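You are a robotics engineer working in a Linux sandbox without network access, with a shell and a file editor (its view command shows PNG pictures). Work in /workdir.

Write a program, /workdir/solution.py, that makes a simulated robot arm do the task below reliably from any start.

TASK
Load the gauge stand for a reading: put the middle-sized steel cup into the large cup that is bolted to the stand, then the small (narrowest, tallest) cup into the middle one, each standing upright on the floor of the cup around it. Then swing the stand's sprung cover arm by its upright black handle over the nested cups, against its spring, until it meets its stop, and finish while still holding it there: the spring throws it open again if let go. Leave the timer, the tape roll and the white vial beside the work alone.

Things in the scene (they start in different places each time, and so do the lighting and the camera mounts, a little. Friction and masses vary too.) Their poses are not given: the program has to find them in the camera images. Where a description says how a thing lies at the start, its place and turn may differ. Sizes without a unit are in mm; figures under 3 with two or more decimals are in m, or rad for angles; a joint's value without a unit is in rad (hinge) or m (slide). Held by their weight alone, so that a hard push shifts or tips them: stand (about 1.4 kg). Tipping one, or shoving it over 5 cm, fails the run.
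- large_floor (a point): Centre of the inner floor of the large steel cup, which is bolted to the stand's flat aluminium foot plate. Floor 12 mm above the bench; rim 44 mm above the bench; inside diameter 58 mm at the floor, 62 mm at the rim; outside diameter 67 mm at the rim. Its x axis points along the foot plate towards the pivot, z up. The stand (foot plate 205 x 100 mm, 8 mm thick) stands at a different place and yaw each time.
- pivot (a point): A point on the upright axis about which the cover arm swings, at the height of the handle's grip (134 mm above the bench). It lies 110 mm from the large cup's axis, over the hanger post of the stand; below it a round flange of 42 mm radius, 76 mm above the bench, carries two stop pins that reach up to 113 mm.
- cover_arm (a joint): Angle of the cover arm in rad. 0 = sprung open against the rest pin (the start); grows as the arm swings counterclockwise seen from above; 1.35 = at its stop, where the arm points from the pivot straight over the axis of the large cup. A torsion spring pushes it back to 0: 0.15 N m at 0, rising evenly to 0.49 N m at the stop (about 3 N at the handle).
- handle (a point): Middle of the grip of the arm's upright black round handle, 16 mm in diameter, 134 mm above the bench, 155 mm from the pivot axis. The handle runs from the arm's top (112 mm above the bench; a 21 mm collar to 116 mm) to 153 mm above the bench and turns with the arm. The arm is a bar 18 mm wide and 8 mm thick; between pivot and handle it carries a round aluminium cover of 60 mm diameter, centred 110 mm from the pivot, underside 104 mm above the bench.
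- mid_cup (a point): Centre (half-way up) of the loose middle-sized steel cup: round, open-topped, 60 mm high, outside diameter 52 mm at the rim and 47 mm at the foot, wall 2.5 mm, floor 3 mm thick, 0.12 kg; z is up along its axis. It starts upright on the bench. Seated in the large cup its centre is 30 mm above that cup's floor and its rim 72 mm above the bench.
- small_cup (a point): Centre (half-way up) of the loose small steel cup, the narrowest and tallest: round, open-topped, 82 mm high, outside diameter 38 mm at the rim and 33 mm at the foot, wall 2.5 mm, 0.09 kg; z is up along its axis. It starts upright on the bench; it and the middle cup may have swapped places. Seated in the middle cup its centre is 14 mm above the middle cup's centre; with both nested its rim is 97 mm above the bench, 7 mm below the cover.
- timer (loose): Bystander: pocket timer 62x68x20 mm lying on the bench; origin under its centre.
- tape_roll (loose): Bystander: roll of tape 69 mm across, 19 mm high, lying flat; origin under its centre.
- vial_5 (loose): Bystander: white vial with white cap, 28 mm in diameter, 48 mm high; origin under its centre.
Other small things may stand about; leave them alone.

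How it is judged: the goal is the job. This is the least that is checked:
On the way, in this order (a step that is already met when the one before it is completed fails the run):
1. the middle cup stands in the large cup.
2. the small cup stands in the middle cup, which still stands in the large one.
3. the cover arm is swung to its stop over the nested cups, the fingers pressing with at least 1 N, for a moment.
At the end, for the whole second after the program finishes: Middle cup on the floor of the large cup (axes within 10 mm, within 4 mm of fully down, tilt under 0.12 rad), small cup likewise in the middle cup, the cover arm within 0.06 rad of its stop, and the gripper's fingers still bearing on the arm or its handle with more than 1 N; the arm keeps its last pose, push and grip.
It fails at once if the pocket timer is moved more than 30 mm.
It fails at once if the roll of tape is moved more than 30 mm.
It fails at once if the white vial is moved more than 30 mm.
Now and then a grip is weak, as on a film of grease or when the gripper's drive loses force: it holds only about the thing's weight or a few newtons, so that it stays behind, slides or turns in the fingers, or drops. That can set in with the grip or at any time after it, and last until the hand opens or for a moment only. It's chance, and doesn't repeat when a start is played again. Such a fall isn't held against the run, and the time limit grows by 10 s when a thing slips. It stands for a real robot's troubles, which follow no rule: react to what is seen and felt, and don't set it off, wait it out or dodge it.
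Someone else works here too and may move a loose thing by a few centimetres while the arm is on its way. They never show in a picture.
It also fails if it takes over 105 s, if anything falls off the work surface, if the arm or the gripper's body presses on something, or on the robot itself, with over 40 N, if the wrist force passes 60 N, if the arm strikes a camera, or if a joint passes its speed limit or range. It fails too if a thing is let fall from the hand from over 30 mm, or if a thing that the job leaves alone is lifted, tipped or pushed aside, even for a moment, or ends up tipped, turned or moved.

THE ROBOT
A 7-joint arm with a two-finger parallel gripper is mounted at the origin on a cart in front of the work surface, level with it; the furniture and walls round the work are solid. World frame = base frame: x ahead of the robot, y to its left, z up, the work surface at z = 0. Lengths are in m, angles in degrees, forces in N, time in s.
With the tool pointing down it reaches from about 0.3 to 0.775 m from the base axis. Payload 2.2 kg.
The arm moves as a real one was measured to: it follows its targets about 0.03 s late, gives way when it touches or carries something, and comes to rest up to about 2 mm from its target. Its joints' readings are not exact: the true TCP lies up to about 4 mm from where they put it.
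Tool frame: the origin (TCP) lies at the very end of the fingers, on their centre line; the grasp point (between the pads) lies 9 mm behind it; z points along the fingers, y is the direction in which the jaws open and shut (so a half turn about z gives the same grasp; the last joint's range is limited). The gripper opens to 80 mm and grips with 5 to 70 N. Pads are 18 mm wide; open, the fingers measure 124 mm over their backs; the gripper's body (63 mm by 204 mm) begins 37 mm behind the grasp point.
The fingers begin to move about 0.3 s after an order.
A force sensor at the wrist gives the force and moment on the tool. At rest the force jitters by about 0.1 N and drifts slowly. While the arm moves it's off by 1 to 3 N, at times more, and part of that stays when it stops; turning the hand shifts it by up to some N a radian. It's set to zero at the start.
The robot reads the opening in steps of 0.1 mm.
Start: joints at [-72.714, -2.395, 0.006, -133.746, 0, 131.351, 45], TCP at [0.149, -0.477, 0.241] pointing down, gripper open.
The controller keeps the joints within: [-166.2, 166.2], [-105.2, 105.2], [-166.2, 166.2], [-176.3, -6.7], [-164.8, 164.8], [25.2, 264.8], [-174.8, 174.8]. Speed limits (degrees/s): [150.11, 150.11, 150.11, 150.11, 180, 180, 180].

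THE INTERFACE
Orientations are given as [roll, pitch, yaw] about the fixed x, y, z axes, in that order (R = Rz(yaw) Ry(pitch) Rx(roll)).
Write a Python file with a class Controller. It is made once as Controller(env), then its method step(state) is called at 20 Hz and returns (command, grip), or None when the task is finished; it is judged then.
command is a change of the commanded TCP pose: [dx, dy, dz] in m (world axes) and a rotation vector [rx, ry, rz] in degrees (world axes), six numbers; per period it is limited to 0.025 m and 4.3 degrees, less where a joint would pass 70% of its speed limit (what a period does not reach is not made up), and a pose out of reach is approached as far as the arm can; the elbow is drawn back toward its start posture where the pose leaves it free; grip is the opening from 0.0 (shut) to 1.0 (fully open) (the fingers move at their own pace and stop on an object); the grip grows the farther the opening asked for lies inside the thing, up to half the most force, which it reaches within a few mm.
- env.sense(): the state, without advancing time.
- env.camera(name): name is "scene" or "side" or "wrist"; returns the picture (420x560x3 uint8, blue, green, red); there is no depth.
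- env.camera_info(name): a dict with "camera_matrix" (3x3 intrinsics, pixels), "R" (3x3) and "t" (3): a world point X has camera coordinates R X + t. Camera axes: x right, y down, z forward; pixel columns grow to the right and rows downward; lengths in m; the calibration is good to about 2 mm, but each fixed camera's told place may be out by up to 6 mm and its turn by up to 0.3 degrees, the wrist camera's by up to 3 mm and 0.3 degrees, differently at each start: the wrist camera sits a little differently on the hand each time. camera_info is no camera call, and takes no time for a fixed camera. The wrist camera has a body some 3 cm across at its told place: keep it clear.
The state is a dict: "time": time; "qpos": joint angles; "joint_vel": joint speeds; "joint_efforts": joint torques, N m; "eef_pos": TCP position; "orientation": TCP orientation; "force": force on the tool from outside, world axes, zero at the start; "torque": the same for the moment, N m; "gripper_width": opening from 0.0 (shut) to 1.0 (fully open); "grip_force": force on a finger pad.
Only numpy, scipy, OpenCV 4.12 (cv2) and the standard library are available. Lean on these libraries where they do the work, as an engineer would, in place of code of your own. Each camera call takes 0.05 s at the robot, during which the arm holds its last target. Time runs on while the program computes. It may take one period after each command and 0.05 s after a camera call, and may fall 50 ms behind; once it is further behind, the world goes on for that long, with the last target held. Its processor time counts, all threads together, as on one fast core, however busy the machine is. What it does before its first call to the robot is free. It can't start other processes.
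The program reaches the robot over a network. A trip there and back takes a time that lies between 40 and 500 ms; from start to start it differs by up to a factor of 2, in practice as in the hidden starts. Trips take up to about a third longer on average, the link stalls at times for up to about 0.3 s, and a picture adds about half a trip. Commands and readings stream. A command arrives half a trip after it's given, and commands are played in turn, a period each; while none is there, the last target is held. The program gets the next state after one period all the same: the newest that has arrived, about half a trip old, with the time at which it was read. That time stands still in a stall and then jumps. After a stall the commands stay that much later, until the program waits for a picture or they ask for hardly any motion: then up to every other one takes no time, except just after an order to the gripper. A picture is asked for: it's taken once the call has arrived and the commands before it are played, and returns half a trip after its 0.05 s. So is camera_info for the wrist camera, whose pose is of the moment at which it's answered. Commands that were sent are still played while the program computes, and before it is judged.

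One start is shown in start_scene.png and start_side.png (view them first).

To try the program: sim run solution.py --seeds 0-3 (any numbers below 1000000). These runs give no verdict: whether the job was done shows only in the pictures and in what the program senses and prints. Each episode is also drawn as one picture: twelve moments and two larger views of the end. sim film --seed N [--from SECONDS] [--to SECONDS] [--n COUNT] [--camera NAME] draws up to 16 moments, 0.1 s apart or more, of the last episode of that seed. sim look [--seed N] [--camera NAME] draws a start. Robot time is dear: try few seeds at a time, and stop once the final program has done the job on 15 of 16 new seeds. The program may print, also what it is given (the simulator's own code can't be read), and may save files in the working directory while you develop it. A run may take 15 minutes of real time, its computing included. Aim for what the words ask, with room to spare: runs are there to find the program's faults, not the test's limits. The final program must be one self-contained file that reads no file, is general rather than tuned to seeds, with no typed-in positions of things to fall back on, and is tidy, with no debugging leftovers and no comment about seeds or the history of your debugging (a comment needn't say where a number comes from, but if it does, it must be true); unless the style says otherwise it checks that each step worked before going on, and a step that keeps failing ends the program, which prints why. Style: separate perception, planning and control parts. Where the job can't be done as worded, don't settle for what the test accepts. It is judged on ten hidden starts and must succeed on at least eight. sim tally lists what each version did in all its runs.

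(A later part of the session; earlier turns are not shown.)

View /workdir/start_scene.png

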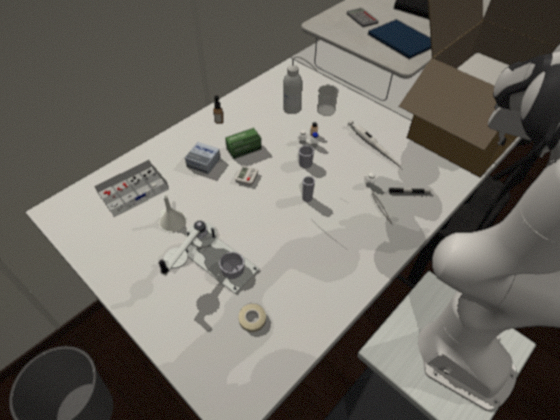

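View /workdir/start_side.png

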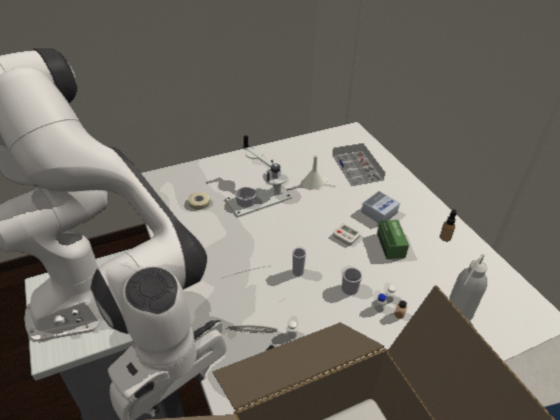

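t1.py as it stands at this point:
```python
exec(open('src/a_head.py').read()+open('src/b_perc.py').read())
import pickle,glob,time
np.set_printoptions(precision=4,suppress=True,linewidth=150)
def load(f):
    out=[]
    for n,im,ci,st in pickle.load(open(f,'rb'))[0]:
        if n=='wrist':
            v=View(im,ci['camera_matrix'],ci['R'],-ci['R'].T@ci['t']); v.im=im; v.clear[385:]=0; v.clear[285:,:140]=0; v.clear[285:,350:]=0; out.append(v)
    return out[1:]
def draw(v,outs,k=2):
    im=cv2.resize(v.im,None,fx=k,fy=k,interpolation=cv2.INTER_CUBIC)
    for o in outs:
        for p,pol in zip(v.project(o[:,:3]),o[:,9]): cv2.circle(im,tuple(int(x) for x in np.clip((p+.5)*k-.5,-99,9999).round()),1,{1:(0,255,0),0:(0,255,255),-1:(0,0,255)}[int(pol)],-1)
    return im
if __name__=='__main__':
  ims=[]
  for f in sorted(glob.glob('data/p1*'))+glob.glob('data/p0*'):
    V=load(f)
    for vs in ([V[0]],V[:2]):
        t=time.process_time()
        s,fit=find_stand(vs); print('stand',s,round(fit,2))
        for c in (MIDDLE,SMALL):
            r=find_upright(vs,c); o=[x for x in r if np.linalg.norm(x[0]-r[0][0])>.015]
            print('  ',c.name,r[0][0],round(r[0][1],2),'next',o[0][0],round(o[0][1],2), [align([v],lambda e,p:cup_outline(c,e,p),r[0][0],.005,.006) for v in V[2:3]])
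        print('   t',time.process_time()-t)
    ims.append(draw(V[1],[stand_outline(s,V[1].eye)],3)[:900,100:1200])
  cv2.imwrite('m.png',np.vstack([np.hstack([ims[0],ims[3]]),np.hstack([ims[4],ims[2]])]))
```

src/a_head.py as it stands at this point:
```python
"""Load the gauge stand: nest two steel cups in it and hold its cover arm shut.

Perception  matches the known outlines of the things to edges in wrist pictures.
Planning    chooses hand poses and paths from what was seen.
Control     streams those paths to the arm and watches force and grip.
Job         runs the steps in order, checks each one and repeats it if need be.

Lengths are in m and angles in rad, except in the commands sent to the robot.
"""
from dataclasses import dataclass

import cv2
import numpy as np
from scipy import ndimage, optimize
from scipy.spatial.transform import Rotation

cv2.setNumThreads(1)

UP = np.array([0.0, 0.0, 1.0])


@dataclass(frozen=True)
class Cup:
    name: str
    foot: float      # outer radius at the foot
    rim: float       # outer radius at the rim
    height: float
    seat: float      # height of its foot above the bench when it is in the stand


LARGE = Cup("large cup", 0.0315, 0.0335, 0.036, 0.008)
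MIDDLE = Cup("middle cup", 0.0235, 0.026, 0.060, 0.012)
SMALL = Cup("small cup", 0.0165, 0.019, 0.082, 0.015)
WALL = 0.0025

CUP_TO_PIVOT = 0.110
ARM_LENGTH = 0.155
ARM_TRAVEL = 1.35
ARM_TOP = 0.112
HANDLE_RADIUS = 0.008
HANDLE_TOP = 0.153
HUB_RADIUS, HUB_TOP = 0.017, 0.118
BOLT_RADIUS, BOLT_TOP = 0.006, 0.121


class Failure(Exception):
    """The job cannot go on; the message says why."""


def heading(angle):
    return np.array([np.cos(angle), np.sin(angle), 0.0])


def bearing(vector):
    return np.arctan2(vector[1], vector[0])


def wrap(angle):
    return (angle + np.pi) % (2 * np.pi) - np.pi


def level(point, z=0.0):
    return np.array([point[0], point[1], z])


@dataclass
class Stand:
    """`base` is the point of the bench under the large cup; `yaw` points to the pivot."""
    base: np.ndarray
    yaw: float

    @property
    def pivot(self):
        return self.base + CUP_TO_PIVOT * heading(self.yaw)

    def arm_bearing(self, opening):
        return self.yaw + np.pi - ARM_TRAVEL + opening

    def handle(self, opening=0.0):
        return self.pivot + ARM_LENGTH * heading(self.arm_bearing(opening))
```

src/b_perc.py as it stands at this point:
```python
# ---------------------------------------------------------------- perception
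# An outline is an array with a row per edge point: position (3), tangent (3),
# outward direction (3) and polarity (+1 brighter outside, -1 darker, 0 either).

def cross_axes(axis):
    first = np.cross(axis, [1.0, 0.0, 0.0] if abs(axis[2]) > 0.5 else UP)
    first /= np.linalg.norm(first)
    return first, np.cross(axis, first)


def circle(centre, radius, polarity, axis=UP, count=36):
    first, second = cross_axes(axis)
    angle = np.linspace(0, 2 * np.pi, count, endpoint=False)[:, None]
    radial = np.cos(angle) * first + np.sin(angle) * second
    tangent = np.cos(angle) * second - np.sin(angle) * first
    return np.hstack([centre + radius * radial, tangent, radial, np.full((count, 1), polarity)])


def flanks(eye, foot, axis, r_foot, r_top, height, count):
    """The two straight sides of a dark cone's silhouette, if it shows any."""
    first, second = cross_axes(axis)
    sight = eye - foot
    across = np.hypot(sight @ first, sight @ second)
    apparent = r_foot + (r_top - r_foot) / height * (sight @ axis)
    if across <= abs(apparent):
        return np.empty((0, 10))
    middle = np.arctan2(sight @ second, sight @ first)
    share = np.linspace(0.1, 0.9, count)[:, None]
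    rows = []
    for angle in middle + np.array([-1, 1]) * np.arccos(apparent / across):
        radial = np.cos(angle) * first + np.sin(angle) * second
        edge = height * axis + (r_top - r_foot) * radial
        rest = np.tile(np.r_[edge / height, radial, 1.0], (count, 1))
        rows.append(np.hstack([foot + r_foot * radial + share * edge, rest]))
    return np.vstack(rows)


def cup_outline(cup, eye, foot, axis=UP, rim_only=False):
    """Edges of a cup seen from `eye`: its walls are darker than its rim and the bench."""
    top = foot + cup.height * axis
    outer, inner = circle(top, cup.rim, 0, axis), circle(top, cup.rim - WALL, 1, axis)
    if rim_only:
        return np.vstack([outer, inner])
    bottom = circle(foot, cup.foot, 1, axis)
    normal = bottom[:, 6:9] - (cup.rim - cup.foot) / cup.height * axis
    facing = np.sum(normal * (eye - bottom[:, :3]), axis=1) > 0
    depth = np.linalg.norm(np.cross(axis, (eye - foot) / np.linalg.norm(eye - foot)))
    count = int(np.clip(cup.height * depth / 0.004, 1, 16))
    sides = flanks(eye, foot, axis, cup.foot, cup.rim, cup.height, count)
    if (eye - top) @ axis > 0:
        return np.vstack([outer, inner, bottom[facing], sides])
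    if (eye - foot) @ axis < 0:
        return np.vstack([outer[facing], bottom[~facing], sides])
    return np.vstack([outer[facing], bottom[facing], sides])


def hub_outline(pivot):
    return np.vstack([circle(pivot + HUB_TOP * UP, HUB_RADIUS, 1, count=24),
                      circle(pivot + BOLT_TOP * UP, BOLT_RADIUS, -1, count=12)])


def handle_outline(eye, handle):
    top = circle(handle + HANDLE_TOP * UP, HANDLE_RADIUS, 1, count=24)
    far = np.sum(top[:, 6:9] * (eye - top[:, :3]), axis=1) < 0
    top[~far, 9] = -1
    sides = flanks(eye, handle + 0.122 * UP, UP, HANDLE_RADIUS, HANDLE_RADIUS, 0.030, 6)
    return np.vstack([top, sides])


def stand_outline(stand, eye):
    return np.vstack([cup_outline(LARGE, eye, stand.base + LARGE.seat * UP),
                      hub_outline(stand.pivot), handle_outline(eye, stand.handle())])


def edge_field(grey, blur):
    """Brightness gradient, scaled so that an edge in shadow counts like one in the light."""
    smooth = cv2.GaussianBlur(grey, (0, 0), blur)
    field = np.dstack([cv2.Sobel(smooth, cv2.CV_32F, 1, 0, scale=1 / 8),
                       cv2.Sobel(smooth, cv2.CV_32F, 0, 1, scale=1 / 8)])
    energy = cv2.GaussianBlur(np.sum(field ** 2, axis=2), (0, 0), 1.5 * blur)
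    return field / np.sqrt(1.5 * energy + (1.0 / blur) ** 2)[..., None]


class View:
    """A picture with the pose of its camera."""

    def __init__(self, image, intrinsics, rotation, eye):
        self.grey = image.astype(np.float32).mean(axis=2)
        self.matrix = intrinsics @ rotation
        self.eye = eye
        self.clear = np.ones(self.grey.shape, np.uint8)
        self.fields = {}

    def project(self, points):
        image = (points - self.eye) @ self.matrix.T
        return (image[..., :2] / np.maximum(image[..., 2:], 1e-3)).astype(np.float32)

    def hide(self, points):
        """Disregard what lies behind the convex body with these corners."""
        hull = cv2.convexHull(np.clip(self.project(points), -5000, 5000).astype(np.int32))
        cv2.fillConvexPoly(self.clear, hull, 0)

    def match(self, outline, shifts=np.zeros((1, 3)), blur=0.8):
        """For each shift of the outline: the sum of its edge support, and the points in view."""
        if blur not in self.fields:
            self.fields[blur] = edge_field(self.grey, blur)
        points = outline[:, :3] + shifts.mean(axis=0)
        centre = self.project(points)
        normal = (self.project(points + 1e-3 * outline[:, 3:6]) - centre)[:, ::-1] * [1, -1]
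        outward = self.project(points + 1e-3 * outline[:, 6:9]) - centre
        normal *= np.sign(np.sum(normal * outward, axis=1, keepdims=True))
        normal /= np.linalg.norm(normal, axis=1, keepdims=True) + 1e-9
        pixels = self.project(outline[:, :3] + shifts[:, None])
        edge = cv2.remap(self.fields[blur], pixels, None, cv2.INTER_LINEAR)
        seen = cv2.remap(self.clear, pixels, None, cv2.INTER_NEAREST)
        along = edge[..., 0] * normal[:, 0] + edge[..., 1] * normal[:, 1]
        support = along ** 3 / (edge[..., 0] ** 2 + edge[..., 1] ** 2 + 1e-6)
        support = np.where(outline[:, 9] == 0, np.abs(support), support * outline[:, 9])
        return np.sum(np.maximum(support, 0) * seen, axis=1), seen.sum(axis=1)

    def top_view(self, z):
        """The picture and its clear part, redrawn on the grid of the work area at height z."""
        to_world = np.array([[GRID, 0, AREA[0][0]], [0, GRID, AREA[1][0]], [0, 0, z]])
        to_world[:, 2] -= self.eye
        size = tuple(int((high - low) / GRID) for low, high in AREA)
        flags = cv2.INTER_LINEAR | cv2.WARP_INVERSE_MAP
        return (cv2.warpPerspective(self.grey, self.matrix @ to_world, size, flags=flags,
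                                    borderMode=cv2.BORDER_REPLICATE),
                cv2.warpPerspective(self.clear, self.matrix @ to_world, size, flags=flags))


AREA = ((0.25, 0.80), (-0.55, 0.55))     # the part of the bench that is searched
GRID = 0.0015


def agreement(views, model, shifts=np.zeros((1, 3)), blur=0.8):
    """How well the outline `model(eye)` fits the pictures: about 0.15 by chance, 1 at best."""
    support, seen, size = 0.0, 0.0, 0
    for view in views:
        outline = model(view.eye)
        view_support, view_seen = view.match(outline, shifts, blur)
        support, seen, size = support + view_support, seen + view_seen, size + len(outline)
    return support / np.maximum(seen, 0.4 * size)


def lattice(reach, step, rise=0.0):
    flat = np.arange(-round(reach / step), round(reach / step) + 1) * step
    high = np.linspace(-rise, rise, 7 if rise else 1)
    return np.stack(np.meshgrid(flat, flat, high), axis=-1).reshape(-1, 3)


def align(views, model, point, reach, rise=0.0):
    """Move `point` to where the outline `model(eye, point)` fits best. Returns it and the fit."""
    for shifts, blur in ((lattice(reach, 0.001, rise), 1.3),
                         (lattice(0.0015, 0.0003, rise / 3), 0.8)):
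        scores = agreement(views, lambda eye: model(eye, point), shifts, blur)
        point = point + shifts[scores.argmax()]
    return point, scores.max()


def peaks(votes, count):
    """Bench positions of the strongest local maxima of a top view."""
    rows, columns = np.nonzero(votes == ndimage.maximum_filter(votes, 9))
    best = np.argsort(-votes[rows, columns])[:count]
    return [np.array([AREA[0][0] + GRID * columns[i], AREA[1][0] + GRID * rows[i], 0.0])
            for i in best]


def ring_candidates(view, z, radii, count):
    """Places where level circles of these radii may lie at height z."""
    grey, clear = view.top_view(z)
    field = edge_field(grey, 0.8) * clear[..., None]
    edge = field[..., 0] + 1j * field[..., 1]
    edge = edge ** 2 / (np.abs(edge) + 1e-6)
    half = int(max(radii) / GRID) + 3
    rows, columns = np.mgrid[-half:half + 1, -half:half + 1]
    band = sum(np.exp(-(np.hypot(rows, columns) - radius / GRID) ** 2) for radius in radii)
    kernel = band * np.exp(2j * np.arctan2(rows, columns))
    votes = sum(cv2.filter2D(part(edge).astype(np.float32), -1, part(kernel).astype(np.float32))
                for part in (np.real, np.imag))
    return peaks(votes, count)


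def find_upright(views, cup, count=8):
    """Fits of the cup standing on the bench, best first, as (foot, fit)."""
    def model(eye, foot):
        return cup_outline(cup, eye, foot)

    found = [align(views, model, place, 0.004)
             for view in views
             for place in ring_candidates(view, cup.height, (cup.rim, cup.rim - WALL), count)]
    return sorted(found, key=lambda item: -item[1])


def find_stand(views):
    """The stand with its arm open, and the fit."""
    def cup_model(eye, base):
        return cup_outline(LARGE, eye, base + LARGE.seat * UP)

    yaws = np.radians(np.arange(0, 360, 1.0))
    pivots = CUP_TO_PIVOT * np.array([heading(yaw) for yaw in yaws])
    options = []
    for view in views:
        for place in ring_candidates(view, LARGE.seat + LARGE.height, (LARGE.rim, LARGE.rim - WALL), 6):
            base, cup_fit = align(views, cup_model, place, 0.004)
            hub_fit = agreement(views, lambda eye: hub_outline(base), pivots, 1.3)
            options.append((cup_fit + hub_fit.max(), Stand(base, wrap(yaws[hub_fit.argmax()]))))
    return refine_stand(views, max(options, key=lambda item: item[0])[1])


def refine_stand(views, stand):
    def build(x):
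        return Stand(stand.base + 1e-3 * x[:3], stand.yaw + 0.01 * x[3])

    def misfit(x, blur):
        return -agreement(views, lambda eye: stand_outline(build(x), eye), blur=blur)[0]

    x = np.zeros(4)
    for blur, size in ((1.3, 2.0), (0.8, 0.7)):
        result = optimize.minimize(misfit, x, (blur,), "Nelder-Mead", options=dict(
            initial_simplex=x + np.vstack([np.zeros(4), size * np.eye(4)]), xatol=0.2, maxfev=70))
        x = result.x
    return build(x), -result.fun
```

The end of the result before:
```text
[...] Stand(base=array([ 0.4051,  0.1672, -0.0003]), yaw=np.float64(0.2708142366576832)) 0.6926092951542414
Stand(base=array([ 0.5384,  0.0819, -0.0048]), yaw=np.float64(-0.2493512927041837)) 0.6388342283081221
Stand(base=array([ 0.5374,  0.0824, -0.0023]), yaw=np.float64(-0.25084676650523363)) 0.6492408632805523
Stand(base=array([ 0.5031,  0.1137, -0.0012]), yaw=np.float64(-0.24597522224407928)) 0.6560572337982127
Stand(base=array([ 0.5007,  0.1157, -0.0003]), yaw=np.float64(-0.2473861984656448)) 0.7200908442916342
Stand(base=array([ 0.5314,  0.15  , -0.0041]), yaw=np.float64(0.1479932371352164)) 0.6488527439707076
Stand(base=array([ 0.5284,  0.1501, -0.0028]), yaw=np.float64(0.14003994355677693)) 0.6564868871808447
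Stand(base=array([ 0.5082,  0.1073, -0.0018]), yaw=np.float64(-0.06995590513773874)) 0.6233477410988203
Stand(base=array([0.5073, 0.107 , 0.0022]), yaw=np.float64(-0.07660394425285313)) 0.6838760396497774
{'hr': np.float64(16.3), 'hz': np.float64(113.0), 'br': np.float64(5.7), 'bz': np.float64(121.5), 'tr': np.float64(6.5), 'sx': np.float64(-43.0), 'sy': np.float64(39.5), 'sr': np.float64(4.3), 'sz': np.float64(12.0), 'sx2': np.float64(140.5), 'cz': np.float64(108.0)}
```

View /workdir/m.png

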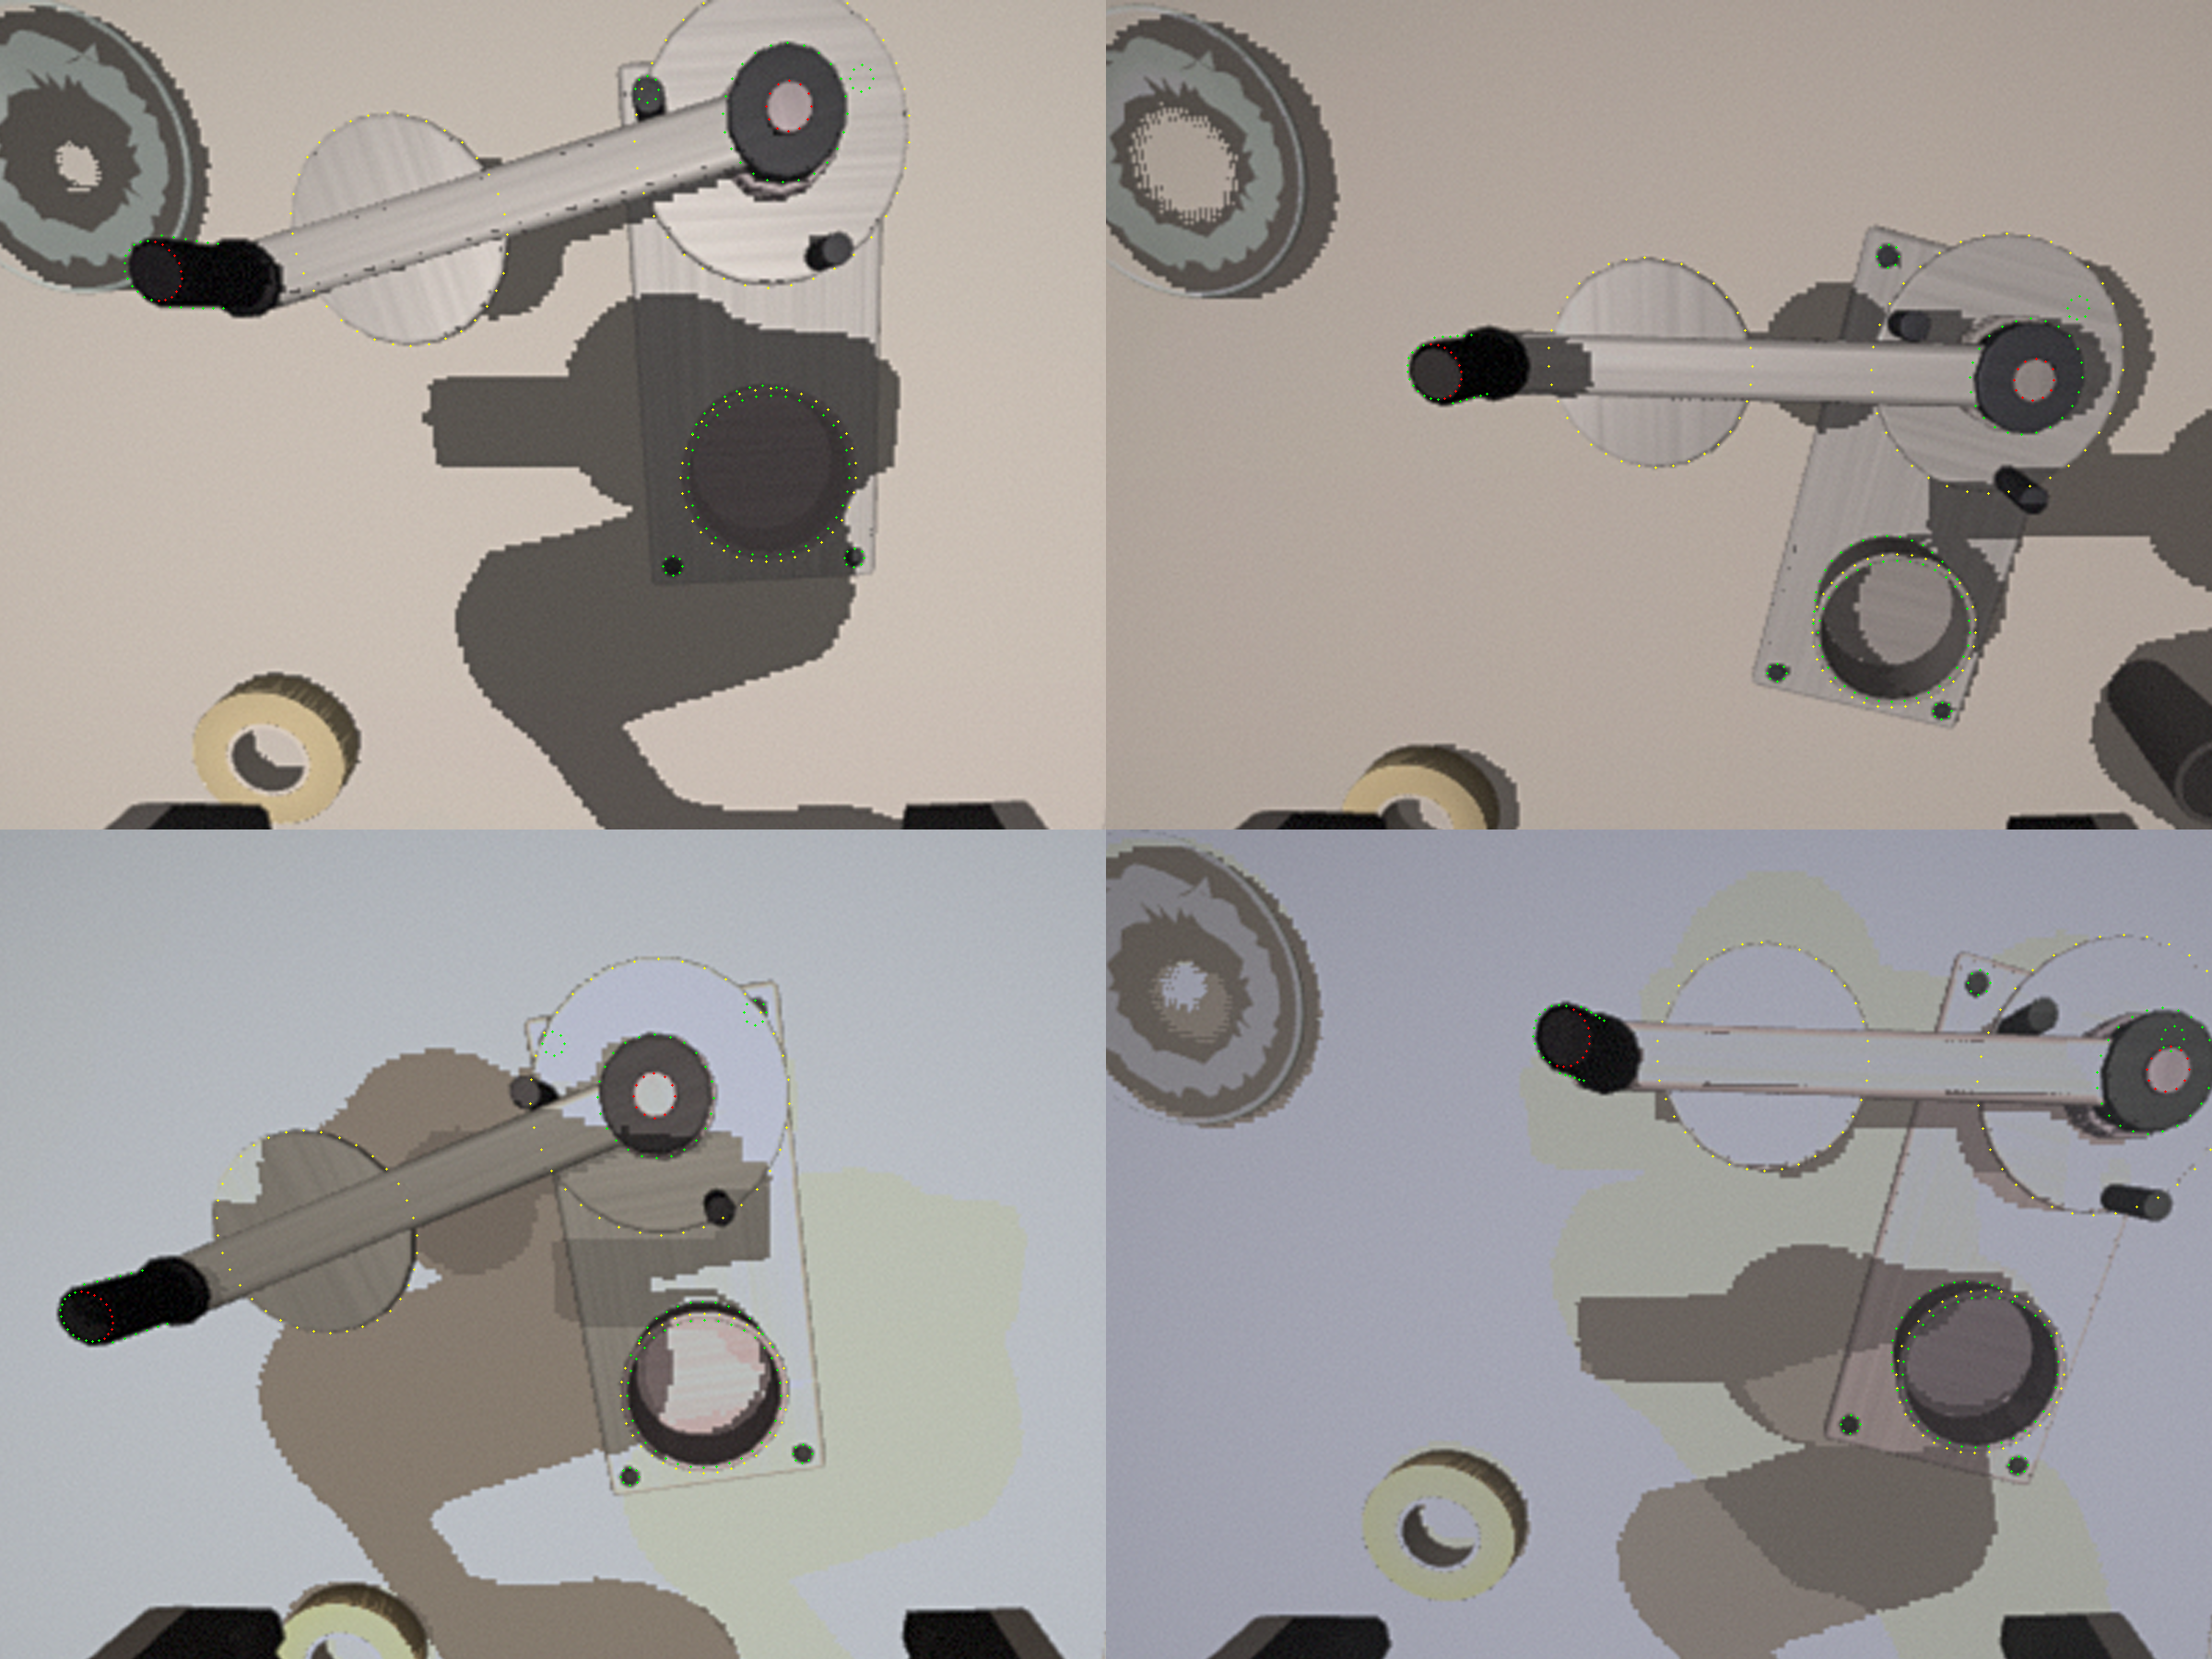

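```bash
cd /workdir; python3 - <<'E'
h=open('src/a_head.py').read()
h=h.replace("""HUB_RADIUS, HUB_TOP = 0.017, 0.118
BOLT_RADIUS, BOLT_TOP = 0.006, 0.121
""","""FLANGE_RADIUS, FLANGE_TOP = 0.042, 0.076
COVER_RADIUS, COVER_TOP = 0.030, 0.108
HUB_RADIUS, HUB_TOP = 0.0162, 0.114
BOLT_RADIUS, BOLT_TOP = 0.0057, 0.121
SCREW_RADIUS, SCREW_PLACE = 0.0043, (-0.043, 0.0395, 0.011)
VIAL_RADIUS, VIAL_HEIGHT = 0.014, 0.048

FULL_OPENING = 0.080
""")
h=h.replace('''    def arm_bearing''','''    def seat(self, cup):
        return self.base + cup.seat * UP

    def arm_bearing''')
open('src/a_head.py','w').write(h)
p=open('src/b_perc.py').read()
p=p[:p.index('def hub_outline')]+'''def hub_outline(pivot):
    return np.vstack([circle(pivot + HUB_TOP * UP, HUB_RADIUS, 1, count=24),
                      circle(pivot + BOLT_TOP * UP, BOLT_RADIUS, -1, count=12)])


def handle_outline(eye, handle):
    """The black handle: its chamfered top is a little lighter than its side."""
    top = circle(handle + HANDLE_TOP * UP, HANDLE_RADIUS - 0.0013, -1, count=24)
    shoulder = circle(handle + (HANDLE_TOP - 0.001) * UP, HANDLE_RADIUS, 1, count=24)
    facing = np.sum(top[:, 6:9] * (eye - top[:, :3]), axis=1) > 0
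    sides = flanks(eye, handle + 0.125 * UP, UP, HANDLE_RADIUS, HANDLE_RADIUS, 0.027, 8)
    return np.vstack([top[facing], shoulder[~facing], sides])


def base_outline(eye, base, yaw):
    """The large cup and the two screws beside it."""
    along, across, z = SCREW_PLACE
    screws = [base + along * heading(yaw) + side * across * heading(yaw + np.pi / 2) + z * UP
              for side in (-1, 1)]
    return np.vstack([cup_outline(LARGE, eye, base + LARGE.seat * UP)]
                     + [circle(screw, SCREW_RADIUS, 1, count=8) for screw in screws])


def stand_outline(eye, stand):
    cover = stand.pivot + CUP_TO_PIVOT * heading(stand.arm_bearing(0.0))
    return np.vstack([base_outline(eye, stand.base, stand.yaw), hub_outline(stand.pivot),
                      circle(stand.pivot + FLANGE_TOP * UP, FLANGE_RADIUS, 0, count=24),
                      circle(cover + COVER_TOP * UP, COVER_RADIUS, 0, count=24),
                      handle_outline(eye, stand.handle())])


def edge_field(grey, blur):
    """Brightness gradient, scaled so that an edge in shadow counts like one in the light."""
    smooth = cv2.GaussianBlur(grey, (0, 0), blur)
    right = cv2.Sobel(smooth, cv2.CV_32F, 1, 0, scale=1 / 8)
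    down = cv2.Sobel(smooth, cv2.CV_32F, 0, 1, scale=1 / 8)
    energy = cv2.GaussianBlur(right ** 2 + down ** 2, (0, 0), 1.5 * blur)
    scale = np.sqrt(1.5 * energy + 1 / blur ** 2)
    return cv2.merge([right / scale, down / scale])


class View:
    """A picture with the pose of its camera."""

    def __init__(self, image, intrinsics, rotation, eye):
        self.grey = image.astype(np.float32).mean(axis=2)
        self.focal = intrinsics[0, 0]
        self.matrix = intrinsics @ rotation
        self.eye = eye
        self.clear = np.ones(self.grey.shape, np.uint8)
        self.fields = {}

    def project(self, points):
        image = (points - self.eye) @ self.matrix.T
        return (image[..., :2] / np.maximum(image[..., 2:], 1e-3)).astype(np.float32)

    def pixels(self, length, point):
        return length * self.focal / np.linalg.norm(point - self.eye)

    def hide(self, points):
        """Disregard what lies behind the convex body with these corners."""
        hull = cv2.convexHull(np.clip(self.project(points), -5000, 5000).astype(np.int32))
        cv2.fillConvexPoly(self.clear, hull, 0)

    def match(self, outline, shifts, slack):
        """For each shift of the outline: the sum of its edge support, and its points in view."""
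        points = outline[:, :3] + shifts.mean(axis=0)
        wanted = self.pixels(0.6 * slack, points[0])
        blur = min((0.8, 1.3, 2.0, 3.0), key=lambda option: abs(option - wanted))
        if blur not in self.fields:
            self.fields[blur] = edge_field(self.grey, blur)
        centre = self.project(points)
        normal = (self.project(points + 1e-3 * outline[:, 3:6]) - centre)[:, ::-1] * np.float32([1, -1])
        outward = self.project(points + 1e-3 * outline[:, 6:9]) - centre
        normal *= np.sign(np.sum(normal * outward, axis=1, keepdims=True))
        normal /= np.linalg.norm(normal, axis=1, keepdims=True) + 1e-9
        fixed = np.float32((outline[:, :3] - self.eye) @ self.matrix.T)
        moved = np.float32(shifts @ self.matrix.T)
        columns, rows, depth = (fixed[:, i] + moved[:, i, None] for i in range(3))
        depth = np.maximum(depth, 1e-3)
        columns, rows = columns / depth, rows / depth
        edge = cv2.remap(self.fields[blur], columns, rows, cv2.INTER_LINEAR)
        seen = cv2.remap(self.clear, columns, rows, cv2.INTER_NEAREST)
        along = edge[..., 0] * normal[:, 0] + edge[..., 1] * normal[:, 1]
        polarity = np.float32(outline[:, 9])
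        signed = np.where(polarity == 0, np.abs(along), np.maximum(along * polarity, 0))
        support = signed * along ** 2 / (edge[..., 0] ** 2 + edge[..., 1] ** 2 + 1e-6)
        return np.sum(support * seen, axis=1), seen.sum(axis=1)

    def top_view(self, z, area):
        """The picture and its clear part, redrawn on a grid over `area` at height z."""
        to_world = np.array([[GRID, 0, area[0][0]], [0, GRID, area[1][0]], [0, 0, z]])
        to_world[:, 2] -= self.eye
        size = tuple(int((high - low) / GRID) for low, high in area)
        flags = cv2.INTER_LINEAR | cv2.WARP_INVERSE_MAP
        smooth = cv2.GaussianBlur(self.grey, (0, 0), 0.3 * self.pixels(GRID, level(self.eye, z)))
        return (cv2.warpPerspective(smooth, self.matrix @ to_world, size, flags=flags,
                                    borderMode=cv2.BORDER_REPLICATE),
                cv2.warpPerspective(self.clear, self.matrix @ to_world, size, flags=flags))


WORK_AREA = ((0.27, 0.78), (-0.50, 0.50))    # the part of the bench within the arm's reach
GRID = 0.0015
GOOD_FIT = 0.45
NO_SHIFT = np.zeros((1, 3))


def around(point, reach):
    return tuple((x - reach, x + reach) for x in point[:2])


def agreement(views, model, shifts=NO_SHIFT, slack=0.0):
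    """How well the outline `model(eye)` lies on edges: about 0.2 by chance, 0.8 when right."""
    support, seen, size = 0.0, 0.0, 0
    for view in views:
        outline = model(view.eye)
        view_support, view_seen = view.match(outline, shifts, slack)
        support, seen, size = support + view_support, seen + view_seen, size + len(outline)
    return support / np.maximum(seen, 0.35 * size)


def lattice(reach, step, rise=0.0):
    flat = np.arange(-round(reach / step), round(reach / step) + 1) * step
    high = np.arange(-round(rise / step), round(rise / step) + 1) * step
    return np.stack(np.meshgrid(flat, flat, high), axis=-1).reshape(-1, 3)


def align(views, model, point, reach, rise=0.0):
    """Move `point` to where the outline `model(eye, point)` fits best. Returns it and the fit."""
    for step, shifts in ((0.001, lattice(reach, 0.001, rise)),
                         (0.0004, lattice(0.0012, 0.0004, min(rise, 0.002)))):
        scores = agreement(views, lambda eye: model(eye, point), shifts, step)
        point = point + shifts[scores.argmax()]
    return point, scores.max()


def polish(views, model, steps):
    """Parameter offsets, of about the size of `steps`, for which `model(eye, offsets)` fits best."""
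    def misfit(x, slack):
        return -agreement(views, lambda eye: model(eye, x * steps), slack=slack)[0]

    x = np.zeros(len(steps))
    for slack, size in ((0.002, 2.0), (0.0, 0.7)):
        simplex = x + np.vstack([np.zeros(len(x)), size * np.eye(len(x))])
        result = optimize.minimize(misfit, x, (slack,), "Nelder-Mead",
                                   options=dict(initial_simplex=simplex, xatol=0.2, maxfev=70))
        x = result.x
    return x * steps, -result.fun


def peaks(votes, area, count):
    """The strongest local maxima of a top view, as (bench position, row, column)."""
    rows, columns = np.nonzero(votes == ndimage.maximum_filter(votes, 9))
    best = np.argsort(-votes[rows, columns])[:count]
    return [(np.array([area[0][0] + GRID * column, area[1][0] + GRID * row, 0.0]), row, column)
            for row, column in zip(rows[best], columns[best])]


def ring_candidates(view, z, radii, area, count):
    """Bench positions over which level circles of these radii may lie at height z."""
    grey, clear = view.top_view(z, area)
    field = edge_field(grey, 0.8)
    edge = (field[..., 0] + 1j * field[..., 1]) * clear
    edge = edge ** 2 / (np.abs(edge) + 1e-6)
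    half = int(max(radii) / GRID) + 3
    rows, columns = np.mgrid[-half:half + 1, -half:half + 1]
    band = sum(np.exp(-(np.hypot(rows, columns) - radius / GRID) ** 2) for radius in radii)
    kernel = band * np.exp(2j * np.arctan2(rows, columns))
    votes = sum(cv2.filter2D(np.float32(part(edge)), -1, np.float32(part(kernel)))
                for part in (np.real, np.imag))
    return [place for place, _, _ in peaks(votes, area, count)]


def find_upright(view, cup, area, stand, rise=0.0):
    """The foot of the cup standing within `area` outside the stand's own parts, and the fit."""
    def model(eye, foot):
        return cup_outline(cup, eye, foot)

    places = ring_candidates(view, cup.height, (cup.rim, cup.rim - WALL), area, 8)
    fits = [align([view], model, place, 0.003) for place in places
            if min(gap(place, stand.pivot), gap(place, stand.base)) > FLANGE_RADIUS]
    foot, fit = max(fits, key=lambda item: item[1], default=(None, 0.0))
    return align([view], model, foot, 0.003, rise) if fits and rise else (foot, fit)


def find_stand(view):
    """The stand with its arm open, and the fit."""
    def cup_model(eye, base):
        return cup_outline(LARGE, eye, base + LARGE.seat * UP)

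    yaws = np.radians(np.arange(0, 360, 0.5))
    pivots = CUP_TO_PIVOT * np.array([heading(yaw) for yaw in yaws])
    options = []
    for place in ring_candidates(view, LARGE.seat + LARGE.height, (LARGE.rim, LARGE.rim - WALL),
                                 WORK_AREA, 8):
        base, _ = align([view], cup_model, place, 0.003)
        hub_fit = agreement([view], lambda eye: hub_outline(base), pivots, 0.003)
        options.append(Stand(base, wrap(yaws[hub_fit.argmax()])))
    return refine_stand(view, max(options, key=lambda stand: agreement(
        [view], lambda eye: stand_outline(eye, stand), slack=0.003)[0]))


def refine_stand(view, stand):
    def moved(x):
        return Stand(stand.base + x[:3], stand.yaw + x[3])

    offsets, fit = polish([view], lambda eye, x: stand_outline(eye, moved(x)),
                          np.array([0.001, 0.001, 0.001, 0.01]))
    return moved(offsets), fit


def find_rim(view, cup, foot, reach):
    """The foot of an upright cup near `foot`, from its rim alone, and the fit."""
    return align([view], lambda eye, point: cup_outline(cup, eye, point, rim_only=True),
                 foot, reach, 0.006)


def find_held(view, cup, rim, jaw):
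    """The rim centre and axis of a cup that may have slid or turned about the `jaw` axis."""
    def model(eye, point, tilt):
        axis = Rotation.from_rotvec(tilt * jaw).apply(UP)
        return cup_outline(cup, eye, point - cup.height * axis, axis)

    ahead = np.cross(UP, jaw)
    shifts = np.array([1e-3 * (x * ahead + y * jaw + z * UP) for x in np.arange(-9, 9.1, 1.5)
                       for y in (-2, 0, 2) for z in np.arange(-21, 7, 1.5)])
    tilts = np.radians(np.arange(-24, 25, 4))
    scores = np.array([agreement([view], lambda eye: model(eye, rim, tilt), shifts, 0.0015)
                       for tilt in tilts])
    row, column = np.unravel_index(scores.argmax(), scores.shape)
    rim, tilt = rim + shifts[column], tilts[row]
    x, fit = polish([view], lambda eye, x: model(eye, rim + x[:3], tilt + x[3]),
                    np.array([0.0005, 0.0005, 0.0005, 0.015]))
    return rim + x[:3], Rotation.from_rotvec((tilt + x[3]) * jaw).apply(UP), fit


'''
open('src/b_perc.py','w').write(p)
h=open('src/a_head.py').read()
h=h.replace('''@dataclass
class Stand''','''def gap(first, second):
    """Distance between two points, seen from above."""
    return np.hypot(first[0] - second[0], first[1] - second[1])


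@dataclass
class Stand''')
open('src/a_head.py','w').write(h)
E
cat > t1.py <<'E'
exec(open('src/a_head.py').read()+open('src/b_perc.py').read())
import pickle,glob,time
np.set_printoptions(precision=4,suppress=True,linewidth=150)
def load(f):
    out=[]
    for n,im,ci,st in pickle.load(open(f,'rb'))[0]:
        if n=='wrist':
            v=View(im,ci['camera_matrix'],ci['R'],-ci['R'].T@ci['t']); v.im=im; v.clear[385:]=0; v.clear[285:,:140]=0; v.clear[285:,350:]=0; out.append(v)
    return out[1:]
def draw(v,outs,k=2):
    im=cv2.resize(v.im,None,fx=k,fy=k,interpolation=cv2.INTER_CUBIC)
    for o in outs:
        for p,pol in zip(v.project(o[:,:3]),o[:,9]): cv2.circle(im,tuple(int(x) for x in np.clip((p+.5)*k-.5,-99,9999).round()),1,{1:(0,255,0),0:(0,255,255),-1:(0,0,255)}[int(pol)],-1)
    return im
if __name__=='__main__':
  ims=[]
  for f in sorted(glob.glob('data/p1*')):
    V=load(f); t=time.process_time()
    s,fit=find_stand(V[0]); print('stand',s,round(fit,2),refine_stand(V[1],s))
    for c in (MIDDLE,SMALL): print('  ',c.name,find_upright(V[0],c,WORK_AREA,s))
    print('   t',time.process_time()-t)
    P=ring_candidates(V[0],.046,(.011,.014),WORK_AREA,40)
    print([ (p[:2].round(3),round(float(f),2)) for p,f in sorted([align(V[:1],lambda e,p:np.vstack([circle(p+.048*UP,.0115,0)]),p,.003) for p in P],key=lambda x:-x[1])[:8]])
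    c=V[0].project(np.array([.47,-.32,0.02])).astype(int); ims.append(cv2.resize(V[0].im[c[1]-40:c[1]+40,c[0]-40:c[0]+40],None,fx=5,fy=5,interpolation=cv2.INTER_CUBIC))
  cv2.imwrite('m.png',np.vstack([np.hstack(ims[:3]),np.hstack(ims[3:])]))
  rec=pickle.load(open(sorted(glob.glob('data/p1*'))[0],'rb'))[0]
  cv2.imwrite('m2.png',np.hstack([cv2.resize(r[1],None,fx=2,fy=2,interpolation=cv2.INTER_CUBIC) for r in rec[:2]]))
E
python3 t1.py
```

View /workdir/m.png

View /workdir/m2.png

```text
stand Stand(base=array([0.5671, 0.1241, 0.0046]), yaw=np.float64(0.04857598841709145)) 0.71 (Stand(base=array([0.5652, 0.1256, 0.0022]), yaw=np.float64(0.04494818764976464)), np.float64(0.6881646979345034))
   middle cup (array([ 0.5194, -0.2391,  0.    ]), np.float64(0.7416242482710858))
   small cup (array([ 0.5051, -0.0665,  0.    ]), np.float64(0.7325257953844573))
   t 2.3771423370000004
[(array([ 0.749, -0.36 ]), 0.93), (array([ 0.711, -0.321]), 0.9), (array([ 0.736, -0.331]), 0.89), (array([ 0.741, -0.28 ]), 0.88), (array([ 0.514, -0.313]), 0.87), (array([ 0.702, -0.294]), 0.77), (array([ 0.504, -0.338]), 0.69), (array([0.641, 0.333]), 0.69)]
stand Stand(base=array([0.4067, 0.1665, 0.0008]), yaw=np.float64(0.2721092228155831)) 0.71 (Stand(base=array([ 0.4042,  0.1675, -0.0012]), yaw=np.float64(0.2687653204202417)), np.float64(0.695254792558386))
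   middle cup (array([ 0.6094, -0.3745,  0.    ]), np.float64(0.8342811947777158))
   small cup (array([ 0.5235, -0.092 ,  0.    ]), np.float64(0.8092151310132898))
   t 2.074962085
[(array([ 0.748, -0.358]), 0.92), (array([ 0.71 , -0.319]), 0.81), (array([ 0.734, -0.328]), 0.8), (array([0.674, 0.354]), 0.75), (array([0.412, 0.393]), 0.74), (array([ 0.469, -0.29 ]), 0.73), (array([ 0.7  , -0.291]), 0.72), (array([ 0.733, -0.272]), 0.7)]
stand Stand(base=array([ 0.5384,  0.0819, -0.0047]), yaw=np.float64(-0.2500148883932564)) 0.69 (Stand(base=array([ 0.5368,  0.0818, -0.0043]), yaw=np.float64(-0.25296753858978444)), np.float64(0.6695412714929039))
   middle cup (array([ 0.6599, -0.1415,  0.    ]), np.float64(0.6901165506114131))
   small cup (array([ 0.5161, -0.129 ,  0.    ]), np.float64(0.8191279775088596))
   t 1.5892243789999991
[(array([ 0.749, -0.357]), 0.93), (array([ 0.735, -0.329]), 0.89), (array([ 0.711, -0.319]), 0.88), (array([ 0.701, -0.292]), 0.79), (array([0.657, 0.247]), 0.76), (array([ 0.739, -0.279]), 0.73), (array([ 0.515, -0.264]), 0.73), (array([0.672, 0.352]), 0.69)]
stand Stand(base=array([ 0.503 ,  0.1142, -0.0019]), yaw=np.float64(-0.24788397465290904)) 0.7 (Stand(base=array([ 0.5006,  0.1156, -0.0005]), yaw=np.float64(-0.2472865492984598)), np.float64(0.744221476765422))
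   middle cup (array([ 0.5161, -0.1492,  0.    ]), np.float64(0.8001101879363365))
   small cup (array([ 0.4564, -0.0104,  0.    ]), np.float64(0.8280841788065803))
   t 1.7886256430000014
[(array([ 0.709, -0.324]), 0.87), (array([ 0.746, -0.362]), 0.85), (array([ 0.747, -0.076]), 0.76), (array([ 0.733, -0.334]), 0.75), (array([0.615, 0.287]), 0.72), (array([0.614, 0.265]), 0.7), (array([0.616, 0.319]), 0.66), (array([ 0.737, -0.284]), 0.65)]
stand Stand(base=array([ 0.5317,  0.1485, -0.0007]), yaw=np.float64(0.143708454885393)) 0.69 (Stand(base=array([ 0.5291,  0.1496, -0.0016]), yaw=np.float64(0.1425957256995035)), np.float64(0.7281704283597177))
   middle cup (array([ 0.436 , -0.1295,  0.    ]), np.float64(0.745278741895538))
   small cup (array([ 0.5389, -0.2021,  0.    ]), np.float64(0.7834461212158204))
   t 2.4363215790000012
[(array([ 0.75 , -0.361]), 0.94), (array([ 0.712, -0.322]), 0.9), (array([ 0.485, -0.296]), 0.82), (array([ 0.703, -0.294]), 0.81), (array([ 0.736, -0.332]), 0.78), (array([0.582, 0.364]), 0.74), (array([ 0.741, -0.281]), 0.73), (array([ 0.473, -0.321]), 0.7)]
stand Stand(base=array([ 0.5082,  0.1069, -0.0006]), yaw=np.float64(-0.0734877979714229)) 0.68 (Stand(base=array([0.5072, 0.1066, 0.0012]), yaw=np.float64(-0.07617934378708294)), np.float64(0.7183938294778138))
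   middle cup (array([ 0.449 , -0.1286,  0.    ]), np.float64(0.747413163332595))
   small cup (array([ 0.5595, -0.1841,  0.    ]), np.float64(0.7801424407958985))
   t 1.9063143090000008
[(array([ 0.749, -0.361]), 0.9), (array([ 0.711, -0.322]), 0.85), (array([ 0.441, -0.326]), 0.83), (array([ 0.735, -0.332]), 0.83), (array([ 0.701, -0.295]), 0.81), (array([0.679, 0.356]), 0.79), (array([0.594, 0.3  ]), 0.75), (array([ 0.74 , -0.281]), 0.74)]
```

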